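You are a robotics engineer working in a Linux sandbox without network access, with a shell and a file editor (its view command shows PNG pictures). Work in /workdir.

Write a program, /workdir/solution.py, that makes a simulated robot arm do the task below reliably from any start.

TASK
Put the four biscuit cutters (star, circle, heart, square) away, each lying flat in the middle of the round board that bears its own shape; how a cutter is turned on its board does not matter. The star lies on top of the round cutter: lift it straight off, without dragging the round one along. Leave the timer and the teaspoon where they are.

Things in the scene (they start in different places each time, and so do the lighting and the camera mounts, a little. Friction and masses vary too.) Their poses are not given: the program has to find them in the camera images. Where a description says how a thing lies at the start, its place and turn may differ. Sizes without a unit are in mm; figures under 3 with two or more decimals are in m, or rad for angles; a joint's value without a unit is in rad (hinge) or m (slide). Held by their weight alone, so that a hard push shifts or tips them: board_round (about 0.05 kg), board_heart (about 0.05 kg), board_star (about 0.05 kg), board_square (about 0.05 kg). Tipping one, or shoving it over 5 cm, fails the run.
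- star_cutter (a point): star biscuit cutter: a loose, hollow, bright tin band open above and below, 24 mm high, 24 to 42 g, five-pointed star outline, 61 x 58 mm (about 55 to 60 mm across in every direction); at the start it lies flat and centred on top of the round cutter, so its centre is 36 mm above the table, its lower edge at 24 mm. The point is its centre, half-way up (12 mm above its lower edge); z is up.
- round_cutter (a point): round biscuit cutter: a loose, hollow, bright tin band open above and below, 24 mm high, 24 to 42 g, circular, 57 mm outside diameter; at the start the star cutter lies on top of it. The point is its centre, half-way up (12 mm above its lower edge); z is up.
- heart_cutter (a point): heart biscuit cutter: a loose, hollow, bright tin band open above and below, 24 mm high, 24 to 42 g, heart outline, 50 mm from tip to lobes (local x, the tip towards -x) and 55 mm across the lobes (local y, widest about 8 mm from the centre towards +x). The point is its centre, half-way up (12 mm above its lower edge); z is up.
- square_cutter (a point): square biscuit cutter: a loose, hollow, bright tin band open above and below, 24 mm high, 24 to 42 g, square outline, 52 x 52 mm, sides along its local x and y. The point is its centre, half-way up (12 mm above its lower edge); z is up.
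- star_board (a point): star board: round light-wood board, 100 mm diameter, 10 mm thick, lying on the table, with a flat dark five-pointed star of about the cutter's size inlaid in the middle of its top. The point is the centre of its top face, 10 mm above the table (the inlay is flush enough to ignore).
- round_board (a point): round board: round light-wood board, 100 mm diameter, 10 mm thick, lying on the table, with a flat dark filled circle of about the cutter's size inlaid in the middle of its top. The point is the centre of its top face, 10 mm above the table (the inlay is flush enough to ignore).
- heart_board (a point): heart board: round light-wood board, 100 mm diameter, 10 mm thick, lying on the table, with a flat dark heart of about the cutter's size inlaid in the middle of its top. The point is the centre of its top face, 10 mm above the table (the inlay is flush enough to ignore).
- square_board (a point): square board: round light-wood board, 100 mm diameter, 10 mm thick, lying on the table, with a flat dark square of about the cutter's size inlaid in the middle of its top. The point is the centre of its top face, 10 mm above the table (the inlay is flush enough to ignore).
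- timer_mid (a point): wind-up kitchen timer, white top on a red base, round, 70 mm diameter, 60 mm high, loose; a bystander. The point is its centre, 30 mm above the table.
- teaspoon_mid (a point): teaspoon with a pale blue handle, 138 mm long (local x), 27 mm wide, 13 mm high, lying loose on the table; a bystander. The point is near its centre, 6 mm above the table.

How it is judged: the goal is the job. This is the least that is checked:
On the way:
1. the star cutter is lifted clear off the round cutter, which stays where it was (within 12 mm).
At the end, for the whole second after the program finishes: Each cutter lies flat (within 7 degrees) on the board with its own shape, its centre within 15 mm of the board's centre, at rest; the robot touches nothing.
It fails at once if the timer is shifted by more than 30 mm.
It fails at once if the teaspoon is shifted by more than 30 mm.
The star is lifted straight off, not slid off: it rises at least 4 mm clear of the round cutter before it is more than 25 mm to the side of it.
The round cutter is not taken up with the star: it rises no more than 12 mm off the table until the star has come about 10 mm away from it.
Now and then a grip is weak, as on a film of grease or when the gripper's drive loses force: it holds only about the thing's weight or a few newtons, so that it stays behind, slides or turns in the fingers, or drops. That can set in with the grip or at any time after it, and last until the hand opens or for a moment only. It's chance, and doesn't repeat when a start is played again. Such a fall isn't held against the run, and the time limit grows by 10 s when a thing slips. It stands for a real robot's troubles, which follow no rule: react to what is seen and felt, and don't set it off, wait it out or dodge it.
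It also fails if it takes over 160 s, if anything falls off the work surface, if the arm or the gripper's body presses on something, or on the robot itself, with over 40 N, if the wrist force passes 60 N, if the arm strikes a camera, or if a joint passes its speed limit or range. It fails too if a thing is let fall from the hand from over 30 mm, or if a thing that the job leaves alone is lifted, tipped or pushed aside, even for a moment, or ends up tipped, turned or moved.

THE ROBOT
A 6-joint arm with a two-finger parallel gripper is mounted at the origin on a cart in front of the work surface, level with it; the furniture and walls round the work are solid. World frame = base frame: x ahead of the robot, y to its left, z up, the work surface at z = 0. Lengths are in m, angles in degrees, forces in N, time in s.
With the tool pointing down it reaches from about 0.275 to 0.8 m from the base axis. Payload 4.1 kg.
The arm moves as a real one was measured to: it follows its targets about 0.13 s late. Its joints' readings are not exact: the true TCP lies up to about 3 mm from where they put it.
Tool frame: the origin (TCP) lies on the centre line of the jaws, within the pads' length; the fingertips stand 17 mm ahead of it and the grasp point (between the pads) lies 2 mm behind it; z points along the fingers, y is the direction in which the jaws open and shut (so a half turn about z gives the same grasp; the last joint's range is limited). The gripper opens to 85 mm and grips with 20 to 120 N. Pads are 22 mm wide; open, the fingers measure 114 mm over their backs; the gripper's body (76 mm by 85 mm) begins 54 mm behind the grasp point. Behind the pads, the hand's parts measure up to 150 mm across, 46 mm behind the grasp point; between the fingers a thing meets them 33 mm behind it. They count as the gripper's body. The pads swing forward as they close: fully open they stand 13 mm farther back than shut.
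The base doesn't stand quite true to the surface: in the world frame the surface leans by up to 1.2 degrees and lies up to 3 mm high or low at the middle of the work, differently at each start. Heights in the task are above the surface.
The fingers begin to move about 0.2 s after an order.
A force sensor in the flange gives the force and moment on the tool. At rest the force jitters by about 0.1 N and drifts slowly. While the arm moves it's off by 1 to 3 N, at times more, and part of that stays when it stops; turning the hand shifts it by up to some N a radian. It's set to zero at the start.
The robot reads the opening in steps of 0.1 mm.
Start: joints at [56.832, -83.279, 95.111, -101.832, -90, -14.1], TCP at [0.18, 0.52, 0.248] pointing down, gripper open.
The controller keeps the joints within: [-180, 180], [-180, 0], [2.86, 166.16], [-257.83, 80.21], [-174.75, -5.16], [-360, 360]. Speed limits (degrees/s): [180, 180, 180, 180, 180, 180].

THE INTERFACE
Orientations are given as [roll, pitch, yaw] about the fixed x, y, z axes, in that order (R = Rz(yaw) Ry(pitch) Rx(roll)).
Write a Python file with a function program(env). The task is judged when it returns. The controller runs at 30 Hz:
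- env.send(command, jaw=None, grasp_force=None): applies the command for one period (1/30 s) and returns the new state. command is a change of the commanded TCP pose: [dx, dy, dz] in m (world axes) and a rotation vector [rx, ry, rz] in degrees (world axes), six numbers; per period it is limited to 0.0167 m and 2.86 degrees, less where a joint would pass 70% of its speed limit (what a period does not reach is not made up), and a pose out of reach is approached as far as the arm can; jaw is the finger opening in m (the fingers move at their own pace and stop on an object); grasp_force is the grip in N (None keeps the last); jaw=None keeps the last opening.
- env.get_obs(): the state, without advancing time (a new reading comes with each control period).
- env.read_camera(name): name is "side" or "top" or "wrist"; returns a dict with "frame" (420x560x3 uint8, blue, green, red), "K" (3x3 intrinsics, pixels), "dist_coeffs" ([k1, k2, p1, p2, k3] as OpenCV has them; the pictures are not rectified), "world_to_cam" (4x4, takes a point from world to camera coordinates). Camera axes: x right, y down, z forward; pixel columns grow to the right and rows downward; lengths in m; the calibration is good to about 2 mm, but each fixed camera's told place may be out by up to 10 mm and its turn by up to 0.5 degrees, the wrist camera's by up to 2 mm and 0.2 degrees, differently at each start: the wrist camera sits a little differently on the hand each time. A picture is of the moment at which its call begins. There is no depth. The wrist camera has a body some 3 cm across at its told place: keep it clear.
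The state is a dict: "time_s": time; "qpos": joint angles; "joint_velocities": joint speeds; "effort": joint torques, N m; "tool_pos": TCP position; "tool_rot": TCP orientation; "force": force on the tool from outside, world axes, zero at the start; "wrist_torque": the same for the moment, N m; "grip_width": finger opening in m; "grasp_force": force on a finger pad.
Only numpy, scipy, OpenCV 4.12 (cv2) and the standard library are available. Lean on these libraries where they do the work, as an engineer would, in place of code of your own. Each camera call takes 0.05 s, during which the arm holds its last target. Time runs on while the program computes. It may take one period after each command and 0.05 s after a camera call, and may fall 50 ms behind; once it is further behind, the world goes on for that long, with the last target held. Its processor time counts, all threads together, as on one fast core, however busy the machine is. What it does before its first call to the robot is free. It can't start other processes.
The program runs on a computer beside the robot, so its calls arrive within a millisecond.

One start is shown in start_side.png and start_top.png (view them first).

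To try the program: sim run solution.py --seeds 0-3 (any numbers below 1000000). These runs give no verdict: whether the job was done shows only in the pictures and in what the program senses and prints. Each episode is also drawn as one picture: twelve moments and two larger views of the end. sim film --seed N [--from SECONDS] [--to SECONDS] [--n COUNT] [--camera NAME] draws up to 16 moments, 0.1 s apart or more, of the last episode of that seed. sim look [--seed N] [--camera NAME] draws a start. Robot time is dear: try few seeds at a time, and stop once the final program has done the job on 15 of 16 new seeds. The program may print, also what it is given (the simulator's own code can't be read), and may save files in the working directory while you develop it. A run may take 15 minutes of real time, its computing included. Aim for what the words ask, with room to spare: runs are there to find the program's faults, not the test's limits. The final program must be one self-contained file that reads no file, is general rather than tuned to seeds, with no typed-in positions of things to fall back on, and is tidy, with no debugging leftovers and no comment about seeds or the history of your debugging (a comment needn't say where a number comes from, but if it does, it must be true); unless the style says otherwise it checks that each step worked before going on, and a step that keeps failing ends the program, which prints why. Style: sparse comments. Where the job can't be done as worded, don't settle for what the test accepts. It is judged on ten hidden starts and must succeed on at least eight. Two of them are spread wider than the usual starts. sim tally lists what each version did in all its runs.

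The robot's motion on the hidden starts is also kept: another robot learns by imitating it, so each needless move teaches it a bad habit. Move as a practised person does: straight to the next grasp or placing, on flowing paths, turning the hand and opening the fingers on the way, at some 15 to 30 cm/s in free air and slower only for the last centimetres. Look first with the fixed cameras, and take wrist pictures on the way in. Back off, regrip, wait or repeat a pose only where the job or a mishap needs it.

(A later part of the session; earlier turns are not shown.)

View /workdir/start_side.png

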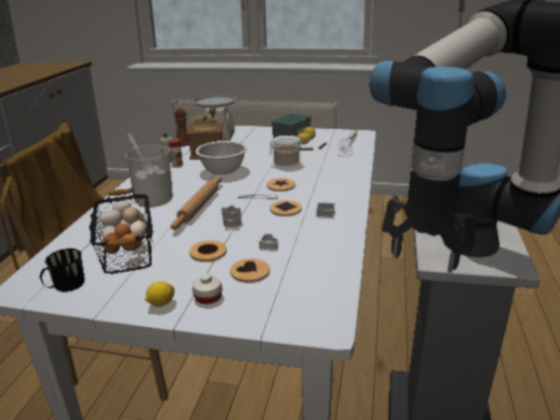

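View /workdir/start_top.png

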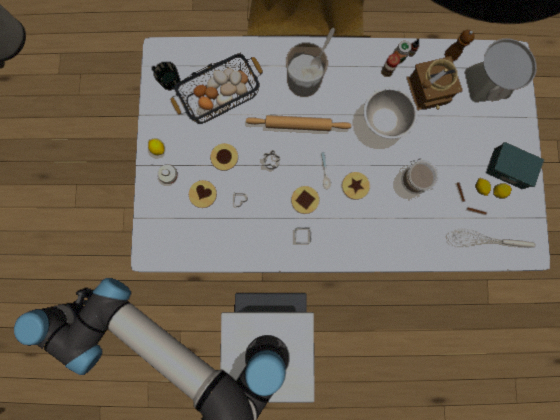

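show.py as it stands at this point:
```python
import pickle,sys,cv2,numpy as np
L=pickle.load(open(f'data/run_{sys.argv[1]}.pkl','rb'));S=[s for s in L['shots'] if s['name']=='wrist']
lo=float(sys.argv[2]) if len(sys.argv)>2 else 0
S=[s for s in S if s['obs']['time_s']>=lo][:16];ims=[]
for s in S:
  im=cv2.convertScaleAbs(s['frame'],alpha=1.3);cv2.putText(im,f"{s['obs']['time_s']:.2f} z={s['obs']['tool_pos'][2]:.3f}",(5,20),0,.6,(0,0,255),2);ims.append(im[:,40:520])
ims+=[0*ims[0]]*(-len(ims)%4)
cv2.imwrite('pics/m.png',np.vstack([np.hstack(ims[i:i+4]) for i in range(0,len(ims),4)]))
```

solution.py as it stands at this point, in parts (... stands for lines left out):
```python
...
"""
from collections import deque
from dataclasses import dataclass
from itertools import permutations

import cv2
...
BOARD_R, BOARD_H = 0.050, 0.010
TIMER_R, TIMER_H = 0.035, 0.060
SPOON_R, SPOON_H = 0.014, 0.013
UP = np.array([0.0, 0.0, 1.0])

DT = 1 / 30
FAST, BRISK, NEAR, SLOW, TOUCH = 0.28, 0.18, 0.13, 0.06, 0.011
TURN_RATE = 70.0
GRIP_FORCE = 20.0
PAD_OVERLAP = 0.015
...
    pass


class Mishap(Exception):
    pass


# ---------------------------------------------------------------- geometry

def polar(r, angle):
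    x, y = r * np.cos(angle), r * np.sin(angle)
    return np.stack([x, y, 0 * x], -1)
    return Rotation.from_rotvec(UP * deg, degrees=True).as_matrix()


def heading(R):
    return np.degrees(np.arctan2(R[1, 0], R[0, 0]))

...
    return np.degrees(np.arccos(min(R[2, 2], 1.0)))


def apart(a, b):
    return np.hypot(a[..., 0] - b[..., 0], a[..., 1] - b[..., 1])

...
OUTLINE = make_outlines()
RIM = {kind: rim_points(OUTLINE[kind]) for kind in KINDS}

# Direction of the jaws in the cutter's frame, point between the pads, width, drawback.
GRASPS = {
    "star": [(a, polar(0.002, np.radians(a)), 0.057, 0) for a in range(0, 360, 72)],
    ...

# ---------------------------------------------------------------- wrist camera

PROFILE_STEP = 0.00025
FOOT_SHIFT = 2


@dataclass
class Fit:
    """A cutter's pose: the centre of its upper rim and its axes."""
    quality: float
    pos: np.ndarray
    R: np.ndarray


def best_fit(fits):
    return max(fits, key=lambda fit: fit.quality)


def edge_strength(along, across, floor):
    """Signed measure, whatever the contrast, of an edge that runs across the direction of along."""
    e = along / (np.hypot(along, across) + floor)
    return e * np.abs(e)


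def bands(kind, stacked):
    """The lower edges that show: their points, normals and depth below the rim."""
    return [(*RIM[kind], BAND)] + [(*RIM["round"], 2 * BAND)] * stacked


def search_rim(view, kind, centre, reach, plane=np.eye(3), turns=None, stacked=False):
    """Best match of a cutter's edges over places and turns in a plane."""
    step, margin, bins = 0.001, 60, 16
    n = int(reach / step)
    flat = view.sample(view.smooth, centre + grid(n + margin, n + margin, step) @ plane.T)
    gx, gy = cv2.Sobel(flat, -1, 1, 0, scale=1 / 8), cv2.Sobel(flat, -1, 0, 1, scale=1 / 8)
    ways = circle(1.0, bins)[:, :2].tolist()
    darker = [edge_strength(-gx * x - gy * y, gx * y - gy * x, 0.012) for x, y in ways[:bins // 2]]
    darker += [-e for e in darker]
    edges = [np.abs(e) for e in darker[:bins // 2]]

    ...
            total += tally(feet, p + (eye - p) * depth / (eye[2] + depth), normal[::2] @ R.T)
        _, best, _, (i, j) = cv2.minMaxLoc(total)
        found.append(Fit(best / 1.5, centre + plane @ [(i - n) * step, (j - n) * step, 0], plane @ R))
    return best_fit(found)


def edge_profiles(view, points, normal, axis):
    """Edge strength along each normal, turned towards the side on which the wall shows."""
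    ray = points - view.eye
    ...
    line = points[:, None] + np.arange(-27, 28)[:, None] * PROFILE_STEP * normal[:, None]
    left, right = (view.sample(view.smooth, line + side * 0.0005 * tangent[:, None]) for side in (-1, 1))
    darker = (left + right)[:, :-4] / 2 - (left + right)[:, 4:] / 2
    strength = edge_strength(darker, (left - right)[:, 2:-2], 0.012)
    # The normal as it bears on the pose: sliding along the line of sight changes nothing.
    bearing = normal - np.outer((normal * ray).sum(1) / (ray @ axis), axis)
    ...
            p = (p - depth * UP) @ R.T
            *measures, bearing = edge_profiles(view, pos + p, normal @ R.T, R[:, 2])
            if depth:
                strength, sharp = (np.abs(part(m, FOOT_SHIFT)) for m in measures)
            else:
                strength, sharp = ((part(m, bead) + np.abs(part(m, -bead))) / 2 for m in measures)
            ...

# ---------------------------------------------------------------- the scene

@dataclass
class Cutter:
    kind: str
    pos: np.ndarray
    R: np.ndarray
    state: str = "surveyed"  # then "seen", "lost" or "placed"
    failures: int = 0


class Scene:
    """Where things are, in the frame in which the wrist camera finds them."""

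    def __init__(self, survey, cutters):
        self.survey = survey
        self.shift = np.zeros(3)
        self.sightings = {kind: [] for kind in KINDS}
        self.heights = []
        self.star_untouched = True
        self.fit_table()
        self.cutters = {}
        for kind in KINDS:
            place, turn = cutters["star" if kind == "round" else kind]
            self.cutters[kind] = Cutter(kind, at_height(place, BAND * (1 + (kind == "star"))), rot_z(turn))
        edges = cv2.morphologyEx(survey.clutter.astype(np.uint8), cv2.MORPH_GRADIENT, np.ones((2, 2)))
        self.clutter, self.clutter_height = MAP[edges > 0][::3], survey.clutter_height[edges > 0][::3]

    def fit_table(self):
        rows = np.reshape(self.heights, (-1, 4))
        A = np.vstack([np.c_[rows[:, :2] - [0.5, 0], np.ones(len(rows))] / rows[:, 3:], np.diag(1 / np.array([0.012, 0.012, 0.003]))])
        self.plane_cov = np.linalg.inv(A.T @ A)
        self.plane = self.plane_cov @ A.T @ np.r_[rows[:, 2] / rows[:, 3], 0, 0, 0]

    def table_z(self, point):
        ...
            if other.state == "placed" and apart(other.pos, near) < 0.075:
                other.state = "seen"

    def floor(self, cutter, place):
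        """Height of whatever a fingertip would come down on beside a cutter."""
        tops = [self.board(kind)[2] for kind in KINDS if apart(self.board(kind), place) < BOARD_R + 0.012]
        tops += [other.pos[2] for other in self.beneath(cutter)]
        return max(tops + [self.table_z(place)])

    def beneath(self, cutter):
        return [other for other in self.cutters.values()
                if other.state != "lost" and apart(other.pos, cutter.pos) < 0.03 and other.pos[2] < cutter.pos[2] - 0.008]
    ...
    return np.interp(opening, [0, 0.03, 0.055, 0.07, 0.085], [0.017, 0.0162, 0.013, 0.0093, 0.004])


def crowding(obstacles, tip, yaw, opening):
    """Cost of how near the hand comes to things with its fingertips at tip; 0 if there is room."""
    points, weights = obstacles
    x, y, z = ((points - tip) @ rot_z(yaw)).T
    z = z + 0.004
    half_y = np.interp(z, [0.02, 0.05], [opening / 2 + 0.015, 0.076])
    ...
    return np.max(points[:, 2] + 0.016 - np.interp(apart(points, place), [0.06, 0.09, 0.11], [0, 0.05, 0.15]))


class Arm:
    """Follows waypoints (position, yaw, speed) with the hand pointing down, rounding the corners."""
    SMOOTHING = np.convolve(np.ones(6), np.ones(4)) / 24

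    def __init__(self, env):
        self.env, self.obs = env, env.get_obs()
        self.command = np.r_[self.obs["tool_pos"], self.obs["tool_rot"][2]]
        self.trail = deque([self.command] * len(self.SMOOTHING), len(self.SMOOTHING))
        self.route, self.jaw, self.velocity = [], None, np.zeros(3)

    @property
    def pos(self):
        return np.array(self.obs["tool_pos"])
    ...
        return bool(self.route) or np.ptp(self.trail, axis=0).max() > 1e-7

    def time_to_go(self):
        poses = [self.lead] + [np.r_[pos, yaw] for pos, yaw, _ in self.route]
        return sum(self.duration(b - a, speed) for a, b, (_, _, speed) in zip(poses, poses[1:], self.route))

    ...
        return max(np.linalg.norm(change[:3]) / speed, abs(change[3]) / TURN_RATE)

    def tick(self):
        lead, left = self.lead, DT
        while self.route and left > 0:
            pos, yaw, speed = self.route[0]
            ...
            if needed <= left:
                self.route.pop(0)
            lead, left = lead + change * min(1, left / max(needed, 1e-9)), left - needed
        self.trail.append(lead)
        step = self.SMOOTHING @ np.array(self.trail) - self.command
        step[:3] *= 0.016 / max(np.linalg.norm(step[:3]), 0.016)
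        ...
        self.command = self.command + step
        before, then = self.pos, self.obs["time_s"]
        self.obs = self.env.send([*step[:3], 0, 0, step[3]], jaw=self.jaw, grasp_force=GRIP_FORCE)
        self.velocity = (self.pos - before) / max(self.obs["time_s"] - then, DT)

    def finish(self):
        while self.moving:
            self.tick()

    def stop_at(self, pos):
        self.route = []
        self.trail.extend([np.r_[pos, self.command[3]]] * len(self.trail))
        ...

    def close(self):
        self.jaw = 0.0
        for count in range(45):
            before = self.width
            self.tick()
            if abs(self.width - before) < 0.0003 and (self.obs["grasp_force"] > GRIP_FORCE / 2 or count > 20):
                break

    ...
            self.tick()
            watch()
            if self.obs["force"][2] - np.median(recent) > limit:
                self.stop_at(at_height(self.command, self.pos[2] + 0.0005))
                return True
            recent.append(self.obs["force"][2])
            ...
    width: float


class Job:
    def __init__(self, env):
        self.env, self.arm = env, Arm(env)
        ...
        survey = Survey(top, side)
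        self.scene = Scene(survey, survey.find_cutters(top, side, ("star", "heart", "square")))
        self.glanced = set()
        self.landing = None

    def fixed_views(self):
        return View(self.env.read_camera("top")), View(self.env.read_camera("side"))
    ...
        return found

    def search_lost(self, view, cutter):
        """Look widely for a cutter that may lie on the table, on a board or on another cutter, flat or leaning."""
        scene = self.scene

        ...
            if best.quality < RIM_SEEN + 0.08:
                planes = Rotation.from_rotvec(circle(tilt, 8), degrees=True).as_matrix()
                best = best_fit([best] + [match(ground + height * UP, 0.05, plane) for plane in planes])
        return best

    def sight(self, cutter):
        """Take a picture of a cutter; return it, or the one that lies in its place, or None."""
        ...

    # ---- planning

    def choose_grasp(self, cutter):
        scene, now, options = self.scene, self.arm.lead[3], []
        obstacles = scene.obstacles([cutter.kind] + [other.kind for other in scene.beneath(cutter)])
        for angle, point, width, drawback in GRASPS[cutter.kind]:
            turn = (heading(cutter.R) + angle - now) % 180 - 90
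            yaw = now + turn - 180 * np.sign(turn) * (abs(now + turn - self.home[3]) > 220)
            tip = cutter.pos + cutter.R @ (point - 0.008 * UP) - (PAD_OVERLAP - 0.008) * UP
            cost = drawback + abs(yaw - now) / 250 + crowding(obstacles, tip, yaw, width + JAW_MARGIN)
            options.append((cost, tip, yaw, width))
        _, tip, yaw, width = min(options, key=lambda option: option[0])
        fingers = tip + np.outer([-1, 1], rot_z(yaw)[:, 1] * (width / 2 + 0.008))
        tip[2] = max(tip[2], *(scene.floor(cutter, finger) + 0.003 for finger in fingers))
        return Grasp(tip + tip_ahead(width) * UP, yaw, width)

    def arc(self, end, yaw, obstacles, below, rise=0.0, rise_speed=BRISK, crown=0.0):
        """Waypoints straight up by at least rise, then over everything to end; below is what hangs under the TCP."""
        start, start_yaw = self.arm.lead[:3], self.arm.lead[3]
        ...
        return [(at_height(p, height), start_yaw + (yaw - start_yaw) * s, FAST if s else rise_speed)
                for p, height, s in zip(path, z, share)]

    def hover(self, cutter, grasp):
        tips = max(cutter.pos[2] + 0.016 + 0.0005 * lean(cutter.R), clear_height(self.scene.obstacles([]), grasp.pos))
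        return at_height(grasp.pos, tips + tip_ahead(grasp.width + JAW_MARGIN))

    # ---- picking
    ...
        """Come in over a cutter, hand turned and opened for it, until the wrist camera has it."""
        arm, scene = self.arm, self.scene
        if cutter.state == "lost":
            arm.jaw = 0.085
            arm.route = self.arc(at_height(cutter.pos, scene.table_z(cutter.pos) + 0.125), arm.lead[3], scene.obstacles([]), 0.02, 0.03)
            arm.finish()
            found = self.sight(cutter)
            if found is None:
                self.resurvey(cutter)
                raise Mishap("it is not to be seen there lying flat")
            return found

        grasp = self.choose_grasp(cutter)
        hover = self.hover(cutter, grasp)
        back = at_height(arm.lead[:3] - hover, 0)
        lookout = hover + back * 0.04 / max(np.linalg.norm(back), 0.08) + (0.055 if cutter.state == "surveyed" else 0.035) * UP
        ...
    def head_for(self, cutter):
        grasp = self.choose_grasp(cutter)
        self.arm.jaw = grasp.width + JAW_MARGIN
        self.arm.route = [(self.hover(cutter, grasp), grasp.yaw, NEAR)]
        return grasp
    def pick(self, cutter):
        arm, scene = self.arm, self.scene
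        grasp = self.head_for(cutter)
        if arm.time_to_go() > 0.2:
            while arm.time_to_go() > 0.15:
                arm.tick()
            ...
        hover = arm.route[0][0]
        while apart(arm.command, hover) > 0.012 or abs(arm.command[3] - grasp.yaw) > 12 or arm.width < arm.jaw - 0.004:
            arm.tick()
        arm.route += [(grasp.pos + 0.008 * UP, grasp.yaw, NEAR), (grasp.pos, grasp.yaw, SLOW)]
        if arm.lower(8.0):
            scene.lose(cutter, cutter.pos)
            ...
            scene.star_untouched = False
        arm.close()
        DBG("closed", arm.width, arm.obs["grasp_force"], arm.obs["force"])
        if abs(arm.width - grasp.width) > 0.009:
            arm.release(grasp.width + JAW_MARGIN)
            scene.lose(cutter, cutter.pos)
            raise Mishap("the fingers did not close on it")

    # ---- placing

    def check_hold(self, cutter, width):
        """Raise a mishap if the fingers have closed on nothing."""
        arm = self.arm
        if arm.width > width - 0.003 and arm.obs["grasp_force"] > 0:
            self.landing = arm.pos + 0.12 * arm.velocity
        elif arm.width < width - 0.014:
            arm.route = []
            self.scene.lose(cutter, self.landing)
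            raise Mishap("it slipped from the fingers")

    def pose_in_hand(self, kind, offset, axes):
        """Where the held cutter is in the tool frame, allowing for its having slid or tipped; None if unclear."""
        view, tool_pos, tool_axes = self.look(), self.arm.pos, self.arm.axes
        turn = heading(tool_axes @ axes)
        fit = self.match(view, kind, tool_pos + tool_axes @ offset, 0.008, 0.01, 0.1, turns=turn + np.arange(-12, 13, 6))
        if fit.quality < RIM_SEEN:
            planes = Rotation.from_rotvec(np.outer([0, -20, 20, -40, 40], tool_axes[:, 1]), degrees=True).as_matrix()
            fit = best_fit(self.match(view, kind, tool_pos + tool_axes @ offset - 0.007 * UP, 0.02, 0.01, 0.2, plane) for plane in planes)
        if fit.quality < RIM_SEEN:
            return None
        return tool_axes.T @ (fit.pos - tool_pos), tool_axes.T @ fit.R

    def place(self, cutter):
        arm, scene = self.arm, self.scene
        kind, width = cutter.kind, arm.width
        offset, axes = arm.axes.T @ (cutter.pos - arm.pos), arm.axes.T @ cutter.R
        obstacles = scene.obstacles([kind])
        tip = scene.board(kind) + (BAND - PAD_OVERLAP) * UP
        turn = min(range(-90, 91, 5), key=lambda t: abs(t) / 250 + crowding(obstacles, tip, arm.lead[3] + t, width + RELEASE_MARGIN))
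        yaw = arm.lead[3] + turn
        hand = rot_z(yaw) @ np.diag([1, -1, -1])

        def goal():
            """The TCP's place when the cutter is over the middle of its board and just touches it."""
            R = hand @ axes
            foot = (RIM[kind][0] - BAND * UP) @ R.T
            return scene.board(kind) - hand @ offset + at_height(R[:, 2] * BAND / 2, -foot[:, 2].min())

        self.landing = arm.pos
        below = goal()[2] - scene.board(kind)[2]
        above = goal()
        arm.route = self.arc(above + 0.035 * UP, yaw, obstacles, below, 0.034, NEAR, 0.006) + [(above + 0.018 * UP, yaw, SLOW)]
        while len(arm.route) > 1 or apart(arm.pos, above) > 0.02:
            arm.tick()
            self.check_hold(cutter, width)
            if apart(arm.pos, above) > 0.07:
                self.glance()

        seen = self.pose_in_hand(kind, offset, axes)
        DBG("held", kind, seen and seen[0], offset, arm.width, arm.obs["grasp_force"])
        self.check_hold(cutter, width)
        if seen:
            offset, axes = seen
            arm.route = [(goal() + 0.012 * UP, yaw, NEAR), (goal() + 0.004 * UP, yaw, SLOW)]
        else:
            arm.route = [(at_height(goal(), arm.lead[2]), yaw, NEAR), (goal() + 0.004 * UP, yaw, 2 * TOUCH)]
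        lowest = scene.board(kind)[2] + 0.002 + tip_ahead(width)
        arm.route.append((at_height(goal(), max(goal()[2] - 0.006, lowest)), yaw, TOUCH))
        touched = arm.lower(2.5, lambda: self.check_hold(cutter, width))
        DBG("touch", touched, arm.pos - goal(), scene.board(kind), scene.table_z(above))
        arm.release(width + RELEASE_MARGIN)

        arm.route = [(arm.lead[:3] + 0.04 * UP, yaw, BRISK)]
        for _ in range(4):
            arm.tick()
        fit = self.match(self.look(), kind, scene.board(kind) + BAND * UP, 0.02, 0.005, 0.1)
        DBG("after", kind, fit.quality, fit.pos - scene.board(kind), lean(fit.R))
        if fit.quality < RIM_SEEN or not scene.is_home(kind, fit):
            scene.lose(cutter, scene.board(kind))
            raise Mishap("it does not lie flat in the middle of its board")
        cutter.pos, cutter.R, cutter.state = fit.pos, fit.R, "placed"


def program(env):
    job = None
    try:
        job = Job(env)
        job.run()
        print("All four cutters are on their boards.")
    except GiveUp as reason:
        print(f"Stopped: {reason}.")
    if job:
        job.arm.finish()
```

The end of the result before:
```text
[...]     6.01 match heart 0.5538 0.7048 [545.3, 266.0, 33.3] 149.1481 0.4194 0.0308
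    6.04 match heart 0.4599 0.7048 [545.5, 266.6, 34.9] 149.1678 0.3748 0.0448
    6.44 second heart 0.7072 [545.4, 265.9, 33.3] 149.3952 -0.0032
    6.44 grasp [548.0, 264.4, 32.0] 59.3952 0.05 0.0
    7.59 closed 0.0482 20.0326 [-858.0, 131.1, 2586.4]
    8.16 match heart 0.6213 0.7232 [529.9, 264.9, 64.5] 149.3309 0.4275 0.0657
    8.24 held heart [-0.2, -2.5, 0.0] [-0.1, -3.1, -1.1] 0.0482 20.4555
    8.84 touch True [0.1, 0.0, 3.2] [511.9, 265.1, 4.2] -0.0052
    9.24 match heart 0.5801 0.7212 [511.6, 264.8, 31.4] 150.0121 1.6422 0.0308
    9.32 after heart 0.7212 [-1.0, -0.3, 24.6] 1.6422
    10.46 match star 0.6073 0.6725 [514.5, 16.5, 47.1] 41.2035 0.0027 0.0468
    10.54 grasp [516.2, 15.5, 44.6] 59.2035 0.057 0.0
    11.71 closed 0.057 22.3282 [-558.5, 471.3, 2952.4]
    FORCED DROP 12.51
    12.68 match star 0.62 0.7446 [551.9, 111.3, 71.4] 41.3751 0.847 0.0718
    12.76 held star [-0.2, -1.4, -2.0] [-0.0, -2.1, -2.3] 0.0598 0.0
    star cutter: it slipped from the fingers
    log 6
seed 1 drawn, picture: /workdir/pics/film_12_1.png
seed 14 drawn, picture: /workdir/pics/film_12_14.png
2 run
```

```bash
cd /workdir; python3 show.py 7 14; sim film --seed 14 --from 12.3 --to 13.1 --n 8 --camera wrist; python3 -c "
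import pickle,numpy as np
np.set_printoptions(precision=4,suppress=True)
for c,j,o in pickle.load(open('data/run_6.pkl','rb'))['obs'][-18:]: print(round(o['time_s'],2),np.array(c[:3])*1000,j,o['tool_pos'],round(o['grip_width'],4),o['force'])"
```

View /workdir/pics/m.png

```text
picture: /workdir/pics/part_1_14.png
12.47 [ 3.2087  8.3471 -2.2798] 0.0 [0.5361 0.0655 0.0819] 0.057 [-0.7279 -0.6349 -0.4299]
12.51 [ 3.0251  7.8695 -2.4508] 0.0 [0.5392 0.0738 0.0804] 0.057 [ 1.1607 -2.0591  0.1039]
12.54 [ 2.7121  7.0553 -2.5342] 0.05998 [0.5424 0.0821 0.0786] 0.057 [ 0.9108 -1.3517 -0.8677]
12.57 [ 2.2707  5.9068 -2.5286] 0.05998 [0.5455 0.0902 0.0765] 0.057 [ 0.965   0.2046 -0.6605]
12.61 [ 1.7329  4.5079 -2.4482] 0.05998 [0.5484 0.0979 0.0742] 0.057 [-0.2929  0.7299  0.3566]
12.64 [ 1.1985  3.1178 -2.3337] 0.0 [0.551  0.1048 0.0719] 0.057 [-0.4881  1.2278  0.899 ]
12.68 [ 0.6988  1.8179 -2.2043] 0.0 [0.5532 0.1108 0.0694] 0.057 [0.8084 1.7924 1.3918]
12.76 [ 0.333   0.8662 -2.1009] 0.0 [0.5566 0.1206 0.064 ] 0.0598 [ 1.6541  2.0152 -0.5775]
12.79 [ 0.0923  0.2818 -2.1269] 0.0 [0.5573 0.1226 0.0626] 0.0599 [-0.5693  1.9684  0.5814]
12.82 [-0.0222  0.0591 -2.269 ] 0.0 [0.5579 0.124  0.0611] 0.0586 [0.6333 1.5122 0.6813]
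12.86 [-0.0366  0.0971 -2.4423] 0.0 [0.5583 0.125  0.0594] 0.0542 [1.8054 1.7254 0.0114]
12.89 [-0.0509  0.1351 -2.6155] 0.0 [0.5585 0.1256 0.0575] 0.0493 [0.4973 1.5719 0.4649]
12.93 [-0.0573  0.1521 -2.6929] 0.0 [0.5587 0.126  0.0554] 0.0443 [-0.6878  1.1393 -1.0206]
12.96 [-0.0573  0.1521 -2.6798] 0.0 [0.5587 0.1262 0.0531] 0.0394 [0.1637 0.4419 0.5018]
12.99 [-0.0493  0.1311 -2.2376] 0.085 [0.5586 0.1265 0.0506] 0.0343 [-0.6731  1.4066  0.7438]
13.03 [-0.035   0.0931 -1.3846] 0.085 [0.5591 0.1265 0.0484] 0.0293 [ 3.5497 -6.1622 37.7718]
13.06 [-0.0207  0.055  -0.1983] 0.085 [0.5611 0.1259 0.0481] 0.0244 [ 4.3148 -8.6628 51.6758]
13.09 [-0.0064  0.017   1.3082] 0.085 [0.5627 0.1258 0.0481] 0.0194 [  8.3013 -10.1965  63.8803]
```

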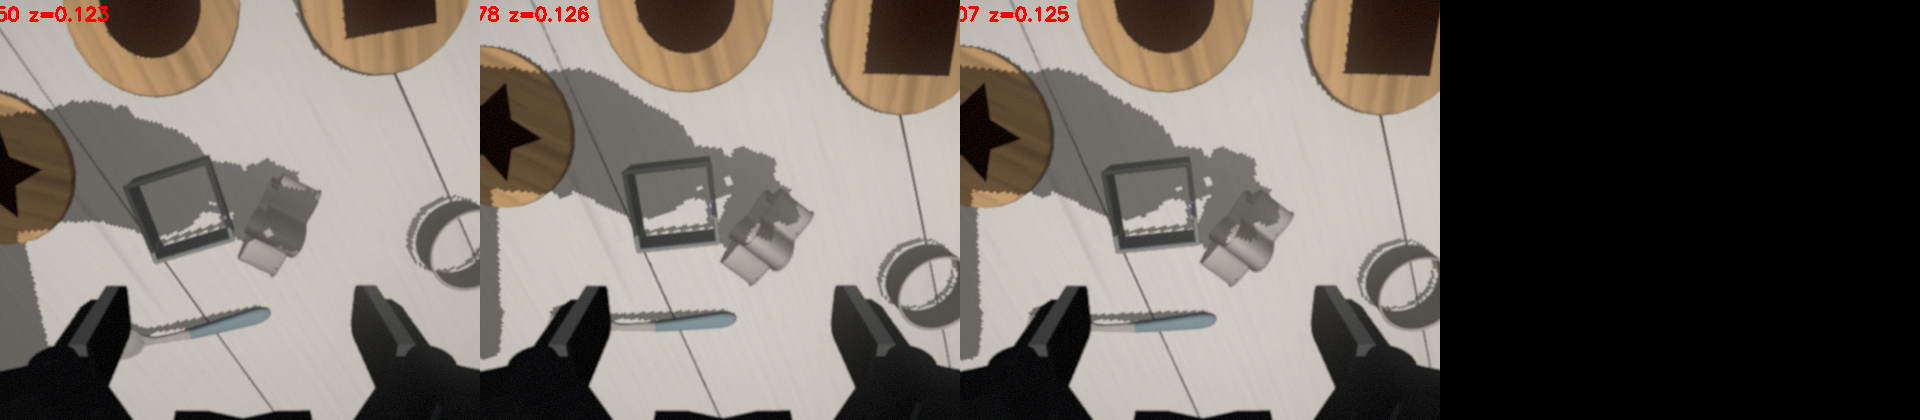

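```bash
cd /workdir; python3 -c "
from solution import *
h=cv2.convexHull(OUTLINE['heart'][:,:2].astype('f4'))[:,0];e=np.roll(h,-1,0)-h
for a,b in zip(h,e):
  if np.linalg.norm(b)>.008: print(a,np.linalg.norm(b),np.degrees(np.arctan2(-b[0],b[1])))
"
cat > edit4.py <<'E'
s=open('solution.py').read()
def rep(a,b):
    global s
    assert s.count(a)==1,(a,s.count(a)); s=s.replace(a,b)
def between(a,b,new):
    global s
    i=s.index(a);j=s.index(b,i);s=s[:i]+new+s[j:]
rep('TURN_RATE = 70.0','TURN_RATE, PITCH_RATE = 70.0, 45.0\nLAY_PITCH = -45.0')
rep('TRIES = 4','TRIES = 5')
rep('''def heading(R):''','''def hand_frame(yaw, pitch):
    """Axes of the hand with z pointing back up the fingers."""
    return Rotation.from_euler("yz", [pitch, yaw], degrees=True).as_matrix()


def heading(R):''')
rep('''def apart(a, b):''','''def on_side(R):
    return lean(R) > 60


def apart(a, b):''')
rep('''# Direction of the jaws''','''# Directions in the cutter's frame that can point down when it stands on its side.
RESTS = {"star": (180,), "round": (0,), "heart": (0, 132, -132), "square": (0,)}

# Direction of the jaws''')
rep('''PROFILE_STEP = 0.00025
FOOT_SHIFT = 2
''','''PROFILE_STEP = 0.00025
''')
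rep('part(m, FOOT_SHIFT)','part(m, 2)')
between('def search_rim','def edge_profiles','''class EdgeMap:
    """Edge strengths by direction in a plane, for trying a set of edges at every place within reach of a centre."""
    STEP, MARGIN = 0.001, 60
    WAYS = circle(1.0, 16)[:, :2].tolist()

    def __init__(self, view, centre, reach, plane):
        n = int(reach / self.STEP)
        self.places = centre + grid(n, n, self.STEP) @ plane.T
        self.eye = plane.T @ (view.eye - centre)
        flat = view.sample(view.smooth, centre + grid(n + self.MARGIN, n + self.MARGIN, self.STEP) @ plane.T)
        gx, gy = cv2.Sobel(flat, -1, 1, 0, scale=1 / 8), cv2.Sobel(flat, -1, 0, 1, scale=1 / 8)
        half = [edge_strength(-gx * x - gy * y, gx * y - gy * x) for x, y in self.WAYS[:8]]
        self.darker = half + [-e for e in half]
        self.edges = [np.abs(e) for e in half] * 2

    def rims(self, bead):
        """A rim is brighter than the wall seen below it, and differs from what lies beyond."""
        def beside(image, way, by):
            return cv2.warpAffine(image, np.c_[np.eye(2), -np.multiply(way, by / self.STEP)], image.shape)

        return [(beside(darker, way, bead) + beside(edge, way, -bead)) / 2
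                for darker, edge, way in zip(self.darker, self.edges, self.WAYS)]

    def flatten(self, points):
        return points + (self.eye - points) * points[:, 2:] / (points[:, 2:] - self.eye[2])

    def tally(self, maps, points, normals):
        size = len(self.places)
        total = np.zeros((size, size), np.float32)
        cells = np.clip(np.rint(self.flatten(points)[:, :2] / self.STEP).astype(int) + self.MARGIN, 0, 2 * self.MARGIN)
        ways = np.rint(np.arctan2(normals[:, 1], normals[:, 0]) / (2 * np.pi) * len(maps)).astype(int)
        for (i, j), way in zip(cells.tolist(), ways.tolist()):
            total += maps[way][j:j + size, i:i + size]
        return total / len(points)

    def best(self, score):
        _, quality, _, (i, j) = cv2.minMaxLoc(score)
        return quality, self.places[j, i]


def search_rim(view, kind, centre, reach, plane, turns, stacked):
    """Best match of a cutter's edges over places and turns in a plane."""
    chart = EdgeMap(view, centre, reach, plane)
    rims, found = chart.rims(BEAD[kind]), []
    for turn in range(0, SYMMETRY[kind], 6) if turns is None else turns:
        R = rot_z(turn)
        p, normal = (a[::2] @ R.T for a in RIM[kind])
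        score = chart.tally(rims, p, normal * np.sign(((chart.eye - p) * normal).sum(1, keepdims=True)))
        for p, normal, depth in bands(kind, stacked):
            score += 0.5 / (1 + stacked) * chart.tally(chart.edges, p[::2] @ R.T - depth * UP, normal[::2] @ R.T)
        found.append(Fit(*chart.best(score / 1.5), plane @ R))
    return best_fit(found)


def search_standing(view, kind, ground, reach, turns, keep_out):
    """Best match of a cutter that stands on its side."""
    level = 0.03 * UP
    chart = EdgeMap(view, ground + level, reach, np.eye(3))
    allowed = np.all([apart(chart.places, point) > radius for point, radius in keep_out], 0)
    found = []
    for down, turn in product(RESTS[kind], turns):
        R = hand_frame(turn, 90) @ rot_z(-down)
        p, normal = (a @ R.T for a in RIM[kind])
        middle = -p[:, 2].min() * UP - level
        p, axis = p + middle, R[:, 2] * np.sign(R[:, 2] @ chart.eye)
        tangent, facing = np.cross(axis, normal), ((chart.eye - p) * normal).sum(1) > 0
        sideways = chart.flatten(p) @ np.cross(axis, UP)
        ends = [p[k] + np.outer(np.linspace(-0.4, 0.4, 14) * BAND, axis) for k in (sideways.argmin(), sideways.argmax())]
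        points = np.vstack([p + axis * BAND / 2, p[facing] - axis * BAND / 2, *ends])
        along = np.vstack([tangent, tangent[facing], np.tile(axis, (28, 1))])
        along = chart.flatten(points + 0.001 * along) - chart.flatten(points)
        shows = np.linalg.norm(along, axis=1) > 0.0005
        quality, place = chart.best(chart.tally(chart.edges, points[shows], np.cross(along[shows], UP)) * allowed)
        found.append(Fit(quality, place + middle + R[:, 2] * BAND / 2, R))
    return best_fit(found)


''')
rep('def edge_strength(along, across, floor):','def edge_strength(along, across):')
rep('+ floor)','+ 0.012)');rep('[:, 2:-2], 0.012)','[:, 2:-2])')
rep('import permutations','import permutations, product')
rep('''def crowding(obstacles, tip, yaw, opening):''','''def crowding(obstacles, tip, yaw, opening, pitch=0.0):''')
rep('((points - tip) @ rot_z(yaw)).T','((points - tip) @ hand_frame(yaw, pitch)).T')
between('class Arm:','    @property\n    def pos','''class Arm:
    """Follows waypoints (position, yaw, speed), rounding the corners; pitch and jaws go their own pace."""
    SMOOTHING = np.convolve(np.ones(6), np.ones(4)) / 24

    def __init__(self, env):
        self.env, self.obs = env, env.get_obs()
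        self.command = np.r_[self.obs["tool_pos"], self.obs["tool_rot"][2], 0]
        self.trail = deque([self.command] * len(self.SMOOTHING), len(self.SMOOTHING))
        self.route, self.pitch, self.jaw, self.velocity = [], 0.0, None, np.zeros(3)

''')
rep('poses = [self.lead] +','poses = [self.lead[:4]] +')
rep('lead, left = self.lead, DT','lead, left = self.lead[:4], DT')
between('        self.trail.append(lead)','        self.velocity = (self.pos','''        pitch = self.lead[4] + np.clip(self.pitch - self.lead[4], -PITCH_RATE * DT, PITCH_RATE * DT)
        self.trail.append(np.r_[lead, pitch])
        step = self.SMOOTHING @ np.array(self.trail) - self.command
        step[:3] *= 0.012 / max(np.linalg.norm(step[:3]), 0.012)
        turn = Rotation.from_matrix(hand_frame(*(self.command + step)[3:]) @ hand_frame(*self.command[3:]).T)
        self.command = self.command + step
        before, then = self.pos, self.obs["time_s"]
        self.obs = self.env.send([*step[:3], *turn.as_rotvec(degrees=True)], jaw=self.jaw, grasp_force=GRIP_FORCE)
''')
between('    def stop_at','    def close','''    def halt(self, z):
        """Give up the route and go to a height at once."""
        self.route = []
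        self.trail.extend([np.r_[pose[:2], z, pose[3:]] for pose in self.trail])
        self.tick()

''')
rep('self.stop_at(at_height(self.command, self.pos[2] + 0.0005))','self.halt(self.pos[2] + 0.0005)')
rep('''class Mishap(Exception):
    pass
''','''class Mishap(Exception):
    pass


class ContactLost(Exception):
    pass
''')
rep('''        return best

    def sight''','''        if best.quality > RIM_SEEN:
            return best
        keep_out = [(other.pos, 0.035) for other in scene.cutters.values() if other.state != "lost"]
        keep_out += [(scene.survey.timer + scene.shift, TIMER_R + 0.01)]
        fit = search_standing(view, cutter.kind, ground, 0.06, range(0, 180, 8), keep_out)
        DBG("standing", fit.quality, fit.pos, fit.R[:, 2])
        middle = fit.pos - fit.R[:, 2] * BAND / 2
        turns = np.degrees(np.arctan2(fit.R[1, 2], fit.R[0, 2])) + np.arange(-15, 16, 2.5)
        fit = search_standing(view, cutter.kind, at_height(middle, scene.ground(middle, 0)), 0.012, turns, keep_out)
        DBG("standing", fit.quality, fit.pos, fit.R[:, 2])
        return fit

    def sight''')
rep('Look widely for a cutter that may lie on the table, on a board or on another cutter, flat or leaning.','Look widely for a cutter on the table, on a board or on another cutter: flat, leaning or on its side.')
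between('    def floor(self','    def beneath','''    def ground(self, place, margin):
        """Height of the table at a place, or of a board that comes within margin of it."""
        boards = [self.board(kind) for kind in KINDS]
        return max([self.table_z(place)] + [board[2] for board in boards if apart(board, place) < BOARD_R + margin])

''')
between('    def choose_grasp','    def arc(','''    def choose_grasp(self, cutter):
        scene, now, options = self.scene, self.arm.lead[3], []
        beneath = scene.beneath(cutter)
        obstacles = scene.obstacles([c.kind for c in [cutter] + beneath])
        for jaws, tip, width, drawback in grasp_options(cutter):
            turn = (jaws - now) % 180 - 90
            yaw = now + turn - 180 * np.sign(turn) * (abs(now + turn - self.home[3]) > 220)
            cost = drawback + abs(yaw - now) / 250 + crowding(obstacles, tip, yaw, width + JAW_MARGIN)
            options.append((cost, tip, yaw, width))
        _, tip, yaw, width = min(options, key=lambda option: option[0])
        fingers = tip + np.outer([-1, 1], rot_z(yaw)[:, 1] * (width / 2 + 0.008))
        floor = max([scene.ground(finger, 0.012) for finger in fingers] + [other.pos[2] for other in beneath])
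        return Grasp(at_height(tip, max(tip[2], floor + 0.003) + tip_ahead(width)), yaw, width)

''')
rep('''class Job:''','''@dataclass
class Hold:
    """A held cutter's pose in the tool frame, and where it would land if it slipped now."""
    width: float
    offset: np.ndarray
    axes: np.ndarray
    landing: np.ndarray
    felt: bool = True


def grasp_options(cutter):
    """Direction of the jaws, place of the fingertips, width and drawback of each way to take a cutter."""
    if on_side(cutter.R):
        jaws = np.cross(UP, cutter.R[:, 2])
        rim = RIM[cutter.kind][0] @ cutter.R.T
        across = rim @ jaws
        tip = cutter.pos - cutter.R[:, 2] * BAND / 2 + jaws * (across.min() + across.max()) / 2 + (rim[:, 2].max() - 0.042) * UP
        return [(np.degrees(np.arctan2(jaws[1], jaws[0])), tip, np.ptp(across) + 0.002, 0)]
    return [(heading(cutter.R) + angle, cutter.pos + cutter.R @ (point - PAD_OVERLAP / 2 * UP) - PAD_OVERLAP / 2 * UP, width, drawback)
            for angle, point, width, drawback in GRASPS[cutter.kind]]


def resting_tcp(kind, hold, hand, board):
    """Where the TCP is when the cutter just touches the board and, let go, comes to lie in its middle."""
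    R, rim = hand @ hold.axes, RIM[kind][0]
    depth = rim @ R[2]
    low = rim[depth < depth.min() + 0.0005].mean(0)
    flattened = Rotation.align_vectors([UP], [R[:, 2]])[0].apply(R @ low)
    return board + flattened - R @ (low - BAND * UP) - hand @ hold.offset


class Job:''')
rep('        self.landing = None\n','')
rep('''        tips = max(cutter.pos[2] + 0.016 + 0.0005 * lean(cutter.R), clear_height(self.scene.obstacles([]), grasp.pos))
''','''        tips = clear_height(self.scene.obstacles([]), grasp.pos)
''')
rep('def hover(self, cutter, grasp):','def hover(self, grasp):');s=s.replace('self.hover(cutter, grasp)','self.hover(grasp)')
rep('if arm.time_to_go() > 0.2:','if arm.time_to_go() > 0.2 and lean(cutter.R) < 6:')
rep('''[(grasp.pos + 0.008 * UP, grasp.yaw, NEAR), (grasp.pos, grasp.yaw, SLOW)]''','''[(grasp.pos + 0.008 * UP, grasp.yaw, NEAR if lean(cutter.R) < 6 else SLOW / 2), (grasp.pos, grasp.yaw, SLOW)]''')
rep('abs(arm.width - grasp.width) > 0.009','abs(arm.width - grasp.width) > (0.009 if lean(cutter.R) < 6 else 0.016)')
rep('raise Mishap("it is not to be seen there lying flat")','raise Mishap("it is not to be seen there")')
between('    # ---- placing','def program','''    # ---- placing

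    def feel(self, hold):
        arm = self.arm
        if arm.width < hold.width - 0.014 or hold.felt and arm.obs["grasp_force"] < 0.05:
            raise ContactLost
        hold.landing = arm.pos + 0.12 * arm.velocity

    def see_in_hand(self, kind, hold):
        """Measure how the cutter sits in the fingers, where it may have slid or tipped; False if that is unclear."""
        if on_side(hold.axes @ FLIP) or self.arm.pitch:
            return False
        view, tool_pos, tool_axes = self.look(), self.arm.pos, self.arm.axes
        centre, turns = tool_pos + tool_axes @ hold.offset, heading(tool_axes @ hold.axes) + np.arange(-12, 13, 6)
        fit = self.match(view, kind, centre, 0.008, 0.01, 0.1, turns=turns)
        if fit.quality < RIM_SEEN:
            self.arm.halt(self.arm.command[2])
            planes = Rotation.from_rotvec(np.outer([0, -20, 20, -40, 40], tool_axes[:, 1]), degrees=True).as_matrix()
            fit = best_fit(self.match(view, kind, centre - 0.007 * UP, 0.02, 0.01, 0.2, plane) for plane in planes)
        if fit.quality < RIM_SEEN or np.linalg.norm(fit.pos - centre) > 0.022:
            return False
        hold.offset, hold.axes = tool_axes.T @ (fit.pos - tool_pos), tool_axes.T @ fit.R
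        return True

    def placing_yaw(self, kind, hold, pitch):
        obstacles, board, now = self.scene.obstacles([kind]), self.scene.board(kind), self.arm.lead[3]

        def cost(yaw):
            back = hand_frame(yaw, pitch)[:, 2]
            tip = board + (0.02 if pitch else BAND - PAD_OVERLAP) * UP
            stretch = max(abs(np.linalg.norm((board + 0.25 * back)[:2]) - 0.52) - 0.15, 0) if pitch else 0
            return abs(yaw - now) / 250 + 20 * stretch + crowding(obstacles, tip, yaw, hold.width + RELEASE_MARGIN, pitch)

        return min((yaw for yaw in now + np.arange(-180, 181, 5) if abs(yaw - self.home[3]) < 230), key=cost)

    def set_down(self, kind, hold, pitch, rise):
        """Carry the cutter to its board and lower it until it touches."""
        arm, scene = self.arm, self.scene
        yaw = self.placing_yaw(kind, hold, pitch)
        hand = hand_frame(yaw, pitch) @ FLIP
        goal = resting_tcp(kind, hold, hand, scene.board(kind))
        below = goal[2] - scene.board(kind)[2] + (0.01 if pitch else 0)
        arm.route = self.arc(goal + 0.035 * UP, yaw, scene.obstacles([kind]), below, rise, NEAR, 0.006)
        lift = len(arm.route)
        if not pitch:
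            arm.route.append((goal + 0.018 * UP, yaw, SLOW))
        while len(arm.route) > 1 or apart(arm.pos, goal) > 0.02 or abs(arm.command[4] - pitch) > 5:
            arm.tick()
            self.feel(hold)
            if len(arm.route) < lift:
                arm.pitch = pitch
            if apart(arm.pos, goal) > 0.07 and not pitch:
                self.glance()

        seen = self.see_in_hand(kind, hold)
        DBG("held", kind, seen, hold.offset, arm.width, arm.obs["grasp_force"])
        self.feel(hold)
        goal = resting_tcp(kind, hold, hand, scene.board(kind))
        lowest = scene.board(kind)[2] + 0.002 + tip_ahead(hold.width)
        arm.route = [(at_height(goal, min(goal[2] + 0.015, arm.lead[2])), yaw, SLOW)] if seen else []
        arm.route += [(goal + 0.004 * UP, yaw, SLOW if seen else 2 * TOUCH),
                      (at_height(goal, max(goal[2] - 0.006, lowest)), yaw, TOUCH)]
        touched = arm.lower(2.5, lambda: self.feel(hold))
        DBG("touch", touched, arm.pos - goal, scene.board(kind), scene.table_z(goal))

    def still_held(self, kind, hold):
        """Get clear of a cutter that may have fallen, then feel and look for it."""
        arm = self.arm
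        arm.halt(max(arm.command[2], arm.pos[2] + 0.015 * (arm.velocity[2] < -0.005)))
        for _ in range(10):
            if arm.width < hold.width - 0.014:
                return False
            arm.tick()
        hold.felt = arm.obs["grasp_force"] > 0.05
        return hold.felt or self.see_in_hand(kind, hold)

    def place(self, cutter):
        arm, scene, kind = self.arm, self.scene, cutter.kind
        hold = Hold(arm.width, arm.axes.T @ (cutter.pos - arm.pos), arm.axes.T @ cutter.R, arm.pos)
        # One taken on its side is tipped far enough to fall flat when let go.
        pitch = LAY_PITCH if on_side(cutter.R) else 0.0
        if (hand_frame(0, pitch) @ FLIP @ hold.axes)[2, 2] < 0:
            hold.offset, hold.axes = hold.offset - BAND * hold.axes[:, 2], hold.axes @ FLIP
        for attempt in count():
            try:
                self.set_down(kind, hold, pitch, 0.0 if attempt else 0.034)
                break
            except ContactLost:
                if not self.still_held(kind, hold):
                    scene.lose(cutter, hold.landing)
                    raise Mishap("it slipped from the fingers") from None
                hold.felt &= attempt < 2
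        arm.release(hold.width + RELEASE_MARGIN)

        arm.route = [(arm.lead[:3] + (0.06 if pitch else 0.04) * UP, arm.lead[3], BRISK)]
        if pitch:
            arm.finish()
            scene.lose(cutter, scene.board(kind))
            return
        for _ in range(4):
            arm.tick()
        fit = self.match(self.look(), kind, scene.board(kind) + BAND * UP, 0.02, 0.005, 0.1)
        DBG("after", kind, fit.quality, fit.pos - scene.board(kind), lean(fit.R))
        if fit.quality < RIM_SEEN or not scene.is_home(kind, fit):
            scene.lose(cutter, scene.board(kind))
            raise Mishap("it does not lie flat in the middle of its board")
        cutter.pos, cutter.R, cutter.state = fit.pos, fit.R, "placed"


''')
rep('if on_side(hold.axes @ FLIP) or self.arm.pitch:','if on_side(FLIP @ hold.axes):')
rep('import permutations, product','import count, permutations, product')
rep('for count in range(45)','for ticks in range(45)');rep('or count > 20','or ticks > 20')
rep('UP = np.array([0.0, 0.0, 1.0])\n','UP = np.array([0.0, 0.0, 1.0])\nFLIP = np.diag([1.0, -1.0, -1.0])\n')
rep('            arm.jaw = 0.085\n','            arm.jaw, arm.pitch = 0.085, 0.0\n')
rep('''self.arc(at_height(cutter.pos, scene.table_z(cutter.pos) + 0.125), arm.lead[3], scene.obstacles([]), 0.02, 0.03)''',
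 '''self.arc(at_height(cutter.pos, scene.table_z(cutter.pos) + 0.125), arm.lead[3], scene.obstacles([]), 0.02, 0.03)''')
open('solution.py','w').write(s)
E
python3 edit4.py
cat > t9.py <<'E'
from solution import *; import pickle,time
S=[s for s in pickle.load(open('data/run_7.pkl','rb'))['shots'] if s['name']=='wrist' and s['obs']['time_s']>14];ims=[]
for c in S:
  v=View(c);g=at_height(c['obs']['tool_pos'],-.001);t=time.time()
  for ko in ([(np.array([.5,-.12,0]),.035)],[(np.zeros(3),0)],[(np.array([.555,-.175,0]),.04)]):
    f=search_standing(v,'star',g,.06,range(0,180,8),ko);m=f.pos-f.R[:,2]*BAND/2
    f2=search_standing(v,'star',at_height(m,-.001),.012,np.degrees(np.arctan2(f.R[1,2],f.R[0,2]))+np.arange(-15,16,2.5),ko)
    print(f.quality,f2.quality,f2.pos,f2.R[:,2],time.time()-t)
    if ko[0][1]==.035:
      im=cv2.resize(c['frame'],None,fx=3,fy=3,interpolation=cv2.INTER_CUBIC)
      for d in (0,BAND):
        for q in v.project(f2.pos+(RIM['star'][0]-d*UP)@f2.R.T): cv2.circle(im,np.rint(q*3+1).astype(int).tolist(),1,(0,0,255),-1)
      ims.append(im[400:1000,650:1250])
cv2.imwrite('pics/m.png',np.hstack(ims))
E
python3 t9.py
```

View /workdir/pics/m.png

```text
[-0.0043271   0.02046643] 0.0302247 132.62076
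[-0.026568  0.      ] 0.0302247 -132.62076
[ 0.02086613 -0.01283986] 0.025679719 -0.0
0.5068141222000122 0.5937387943267822 [ 0.55391951 -0.1455927   0.02469679] [-5.37299608e-01  8.43391446e-01  2.08166817e-16] 0.02931976318359375
0.5068141222000122 0.5937387943267822 [ 0.55391951 -0.1455927   0.02469679] [-5.37299608e-01  8.43391446e-01  2.08166817e-16] 0.06654977798461914
0.44628384709358215 0.4466002285480499 [ 0.51674933 -0.11270884  0.02469679] [-9.68147640e-01  2.50380004e-01  1.56125113e-16] 0.0952000617980957
0.4887658357620239 0.6353896260261536 [ 0.55430756 -0.14631389  0.02469679] [-5.37299608e-01  8.43391446e-01  2.08166817e-16] 0.02805161476135254
0.4887658357620239 0.6353896260261536 [ 0.55430756 -0.14631389  0.02469679] [-5.37299608e-01  8.43391446e-01  2.08166817e-16] 0.06238746643066406
0.4720001220703125 0.47158804535865784 [ 0.5172795  -0.11392612  0.02469679] [-9.56304756e-01  2.92371705e-01  1.73472348e-16] 0.09050226211547852
0.49395400285720825 0.6317711472511292 [ 0.55450529 -0.14634629  0.02469679] [-5.37299608e-01  8.43391446e-01  2.08166817e-16] 0.027738332748413086
0.49395400285720825 0.6317711472511292 [ 0.55450529 -0.14634629  0.02469679] [-5.37299608e-01  8.43391446e-01  2.08166817e-16] 0.0621950626373291
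0.4630020260810852 0.48445338010787964 [ 0.51747723 -0.11295853  0.02469679] [-9.56304756e-01  2.92371705e-01  1.73472348e-16] 0.09039139747619629
```

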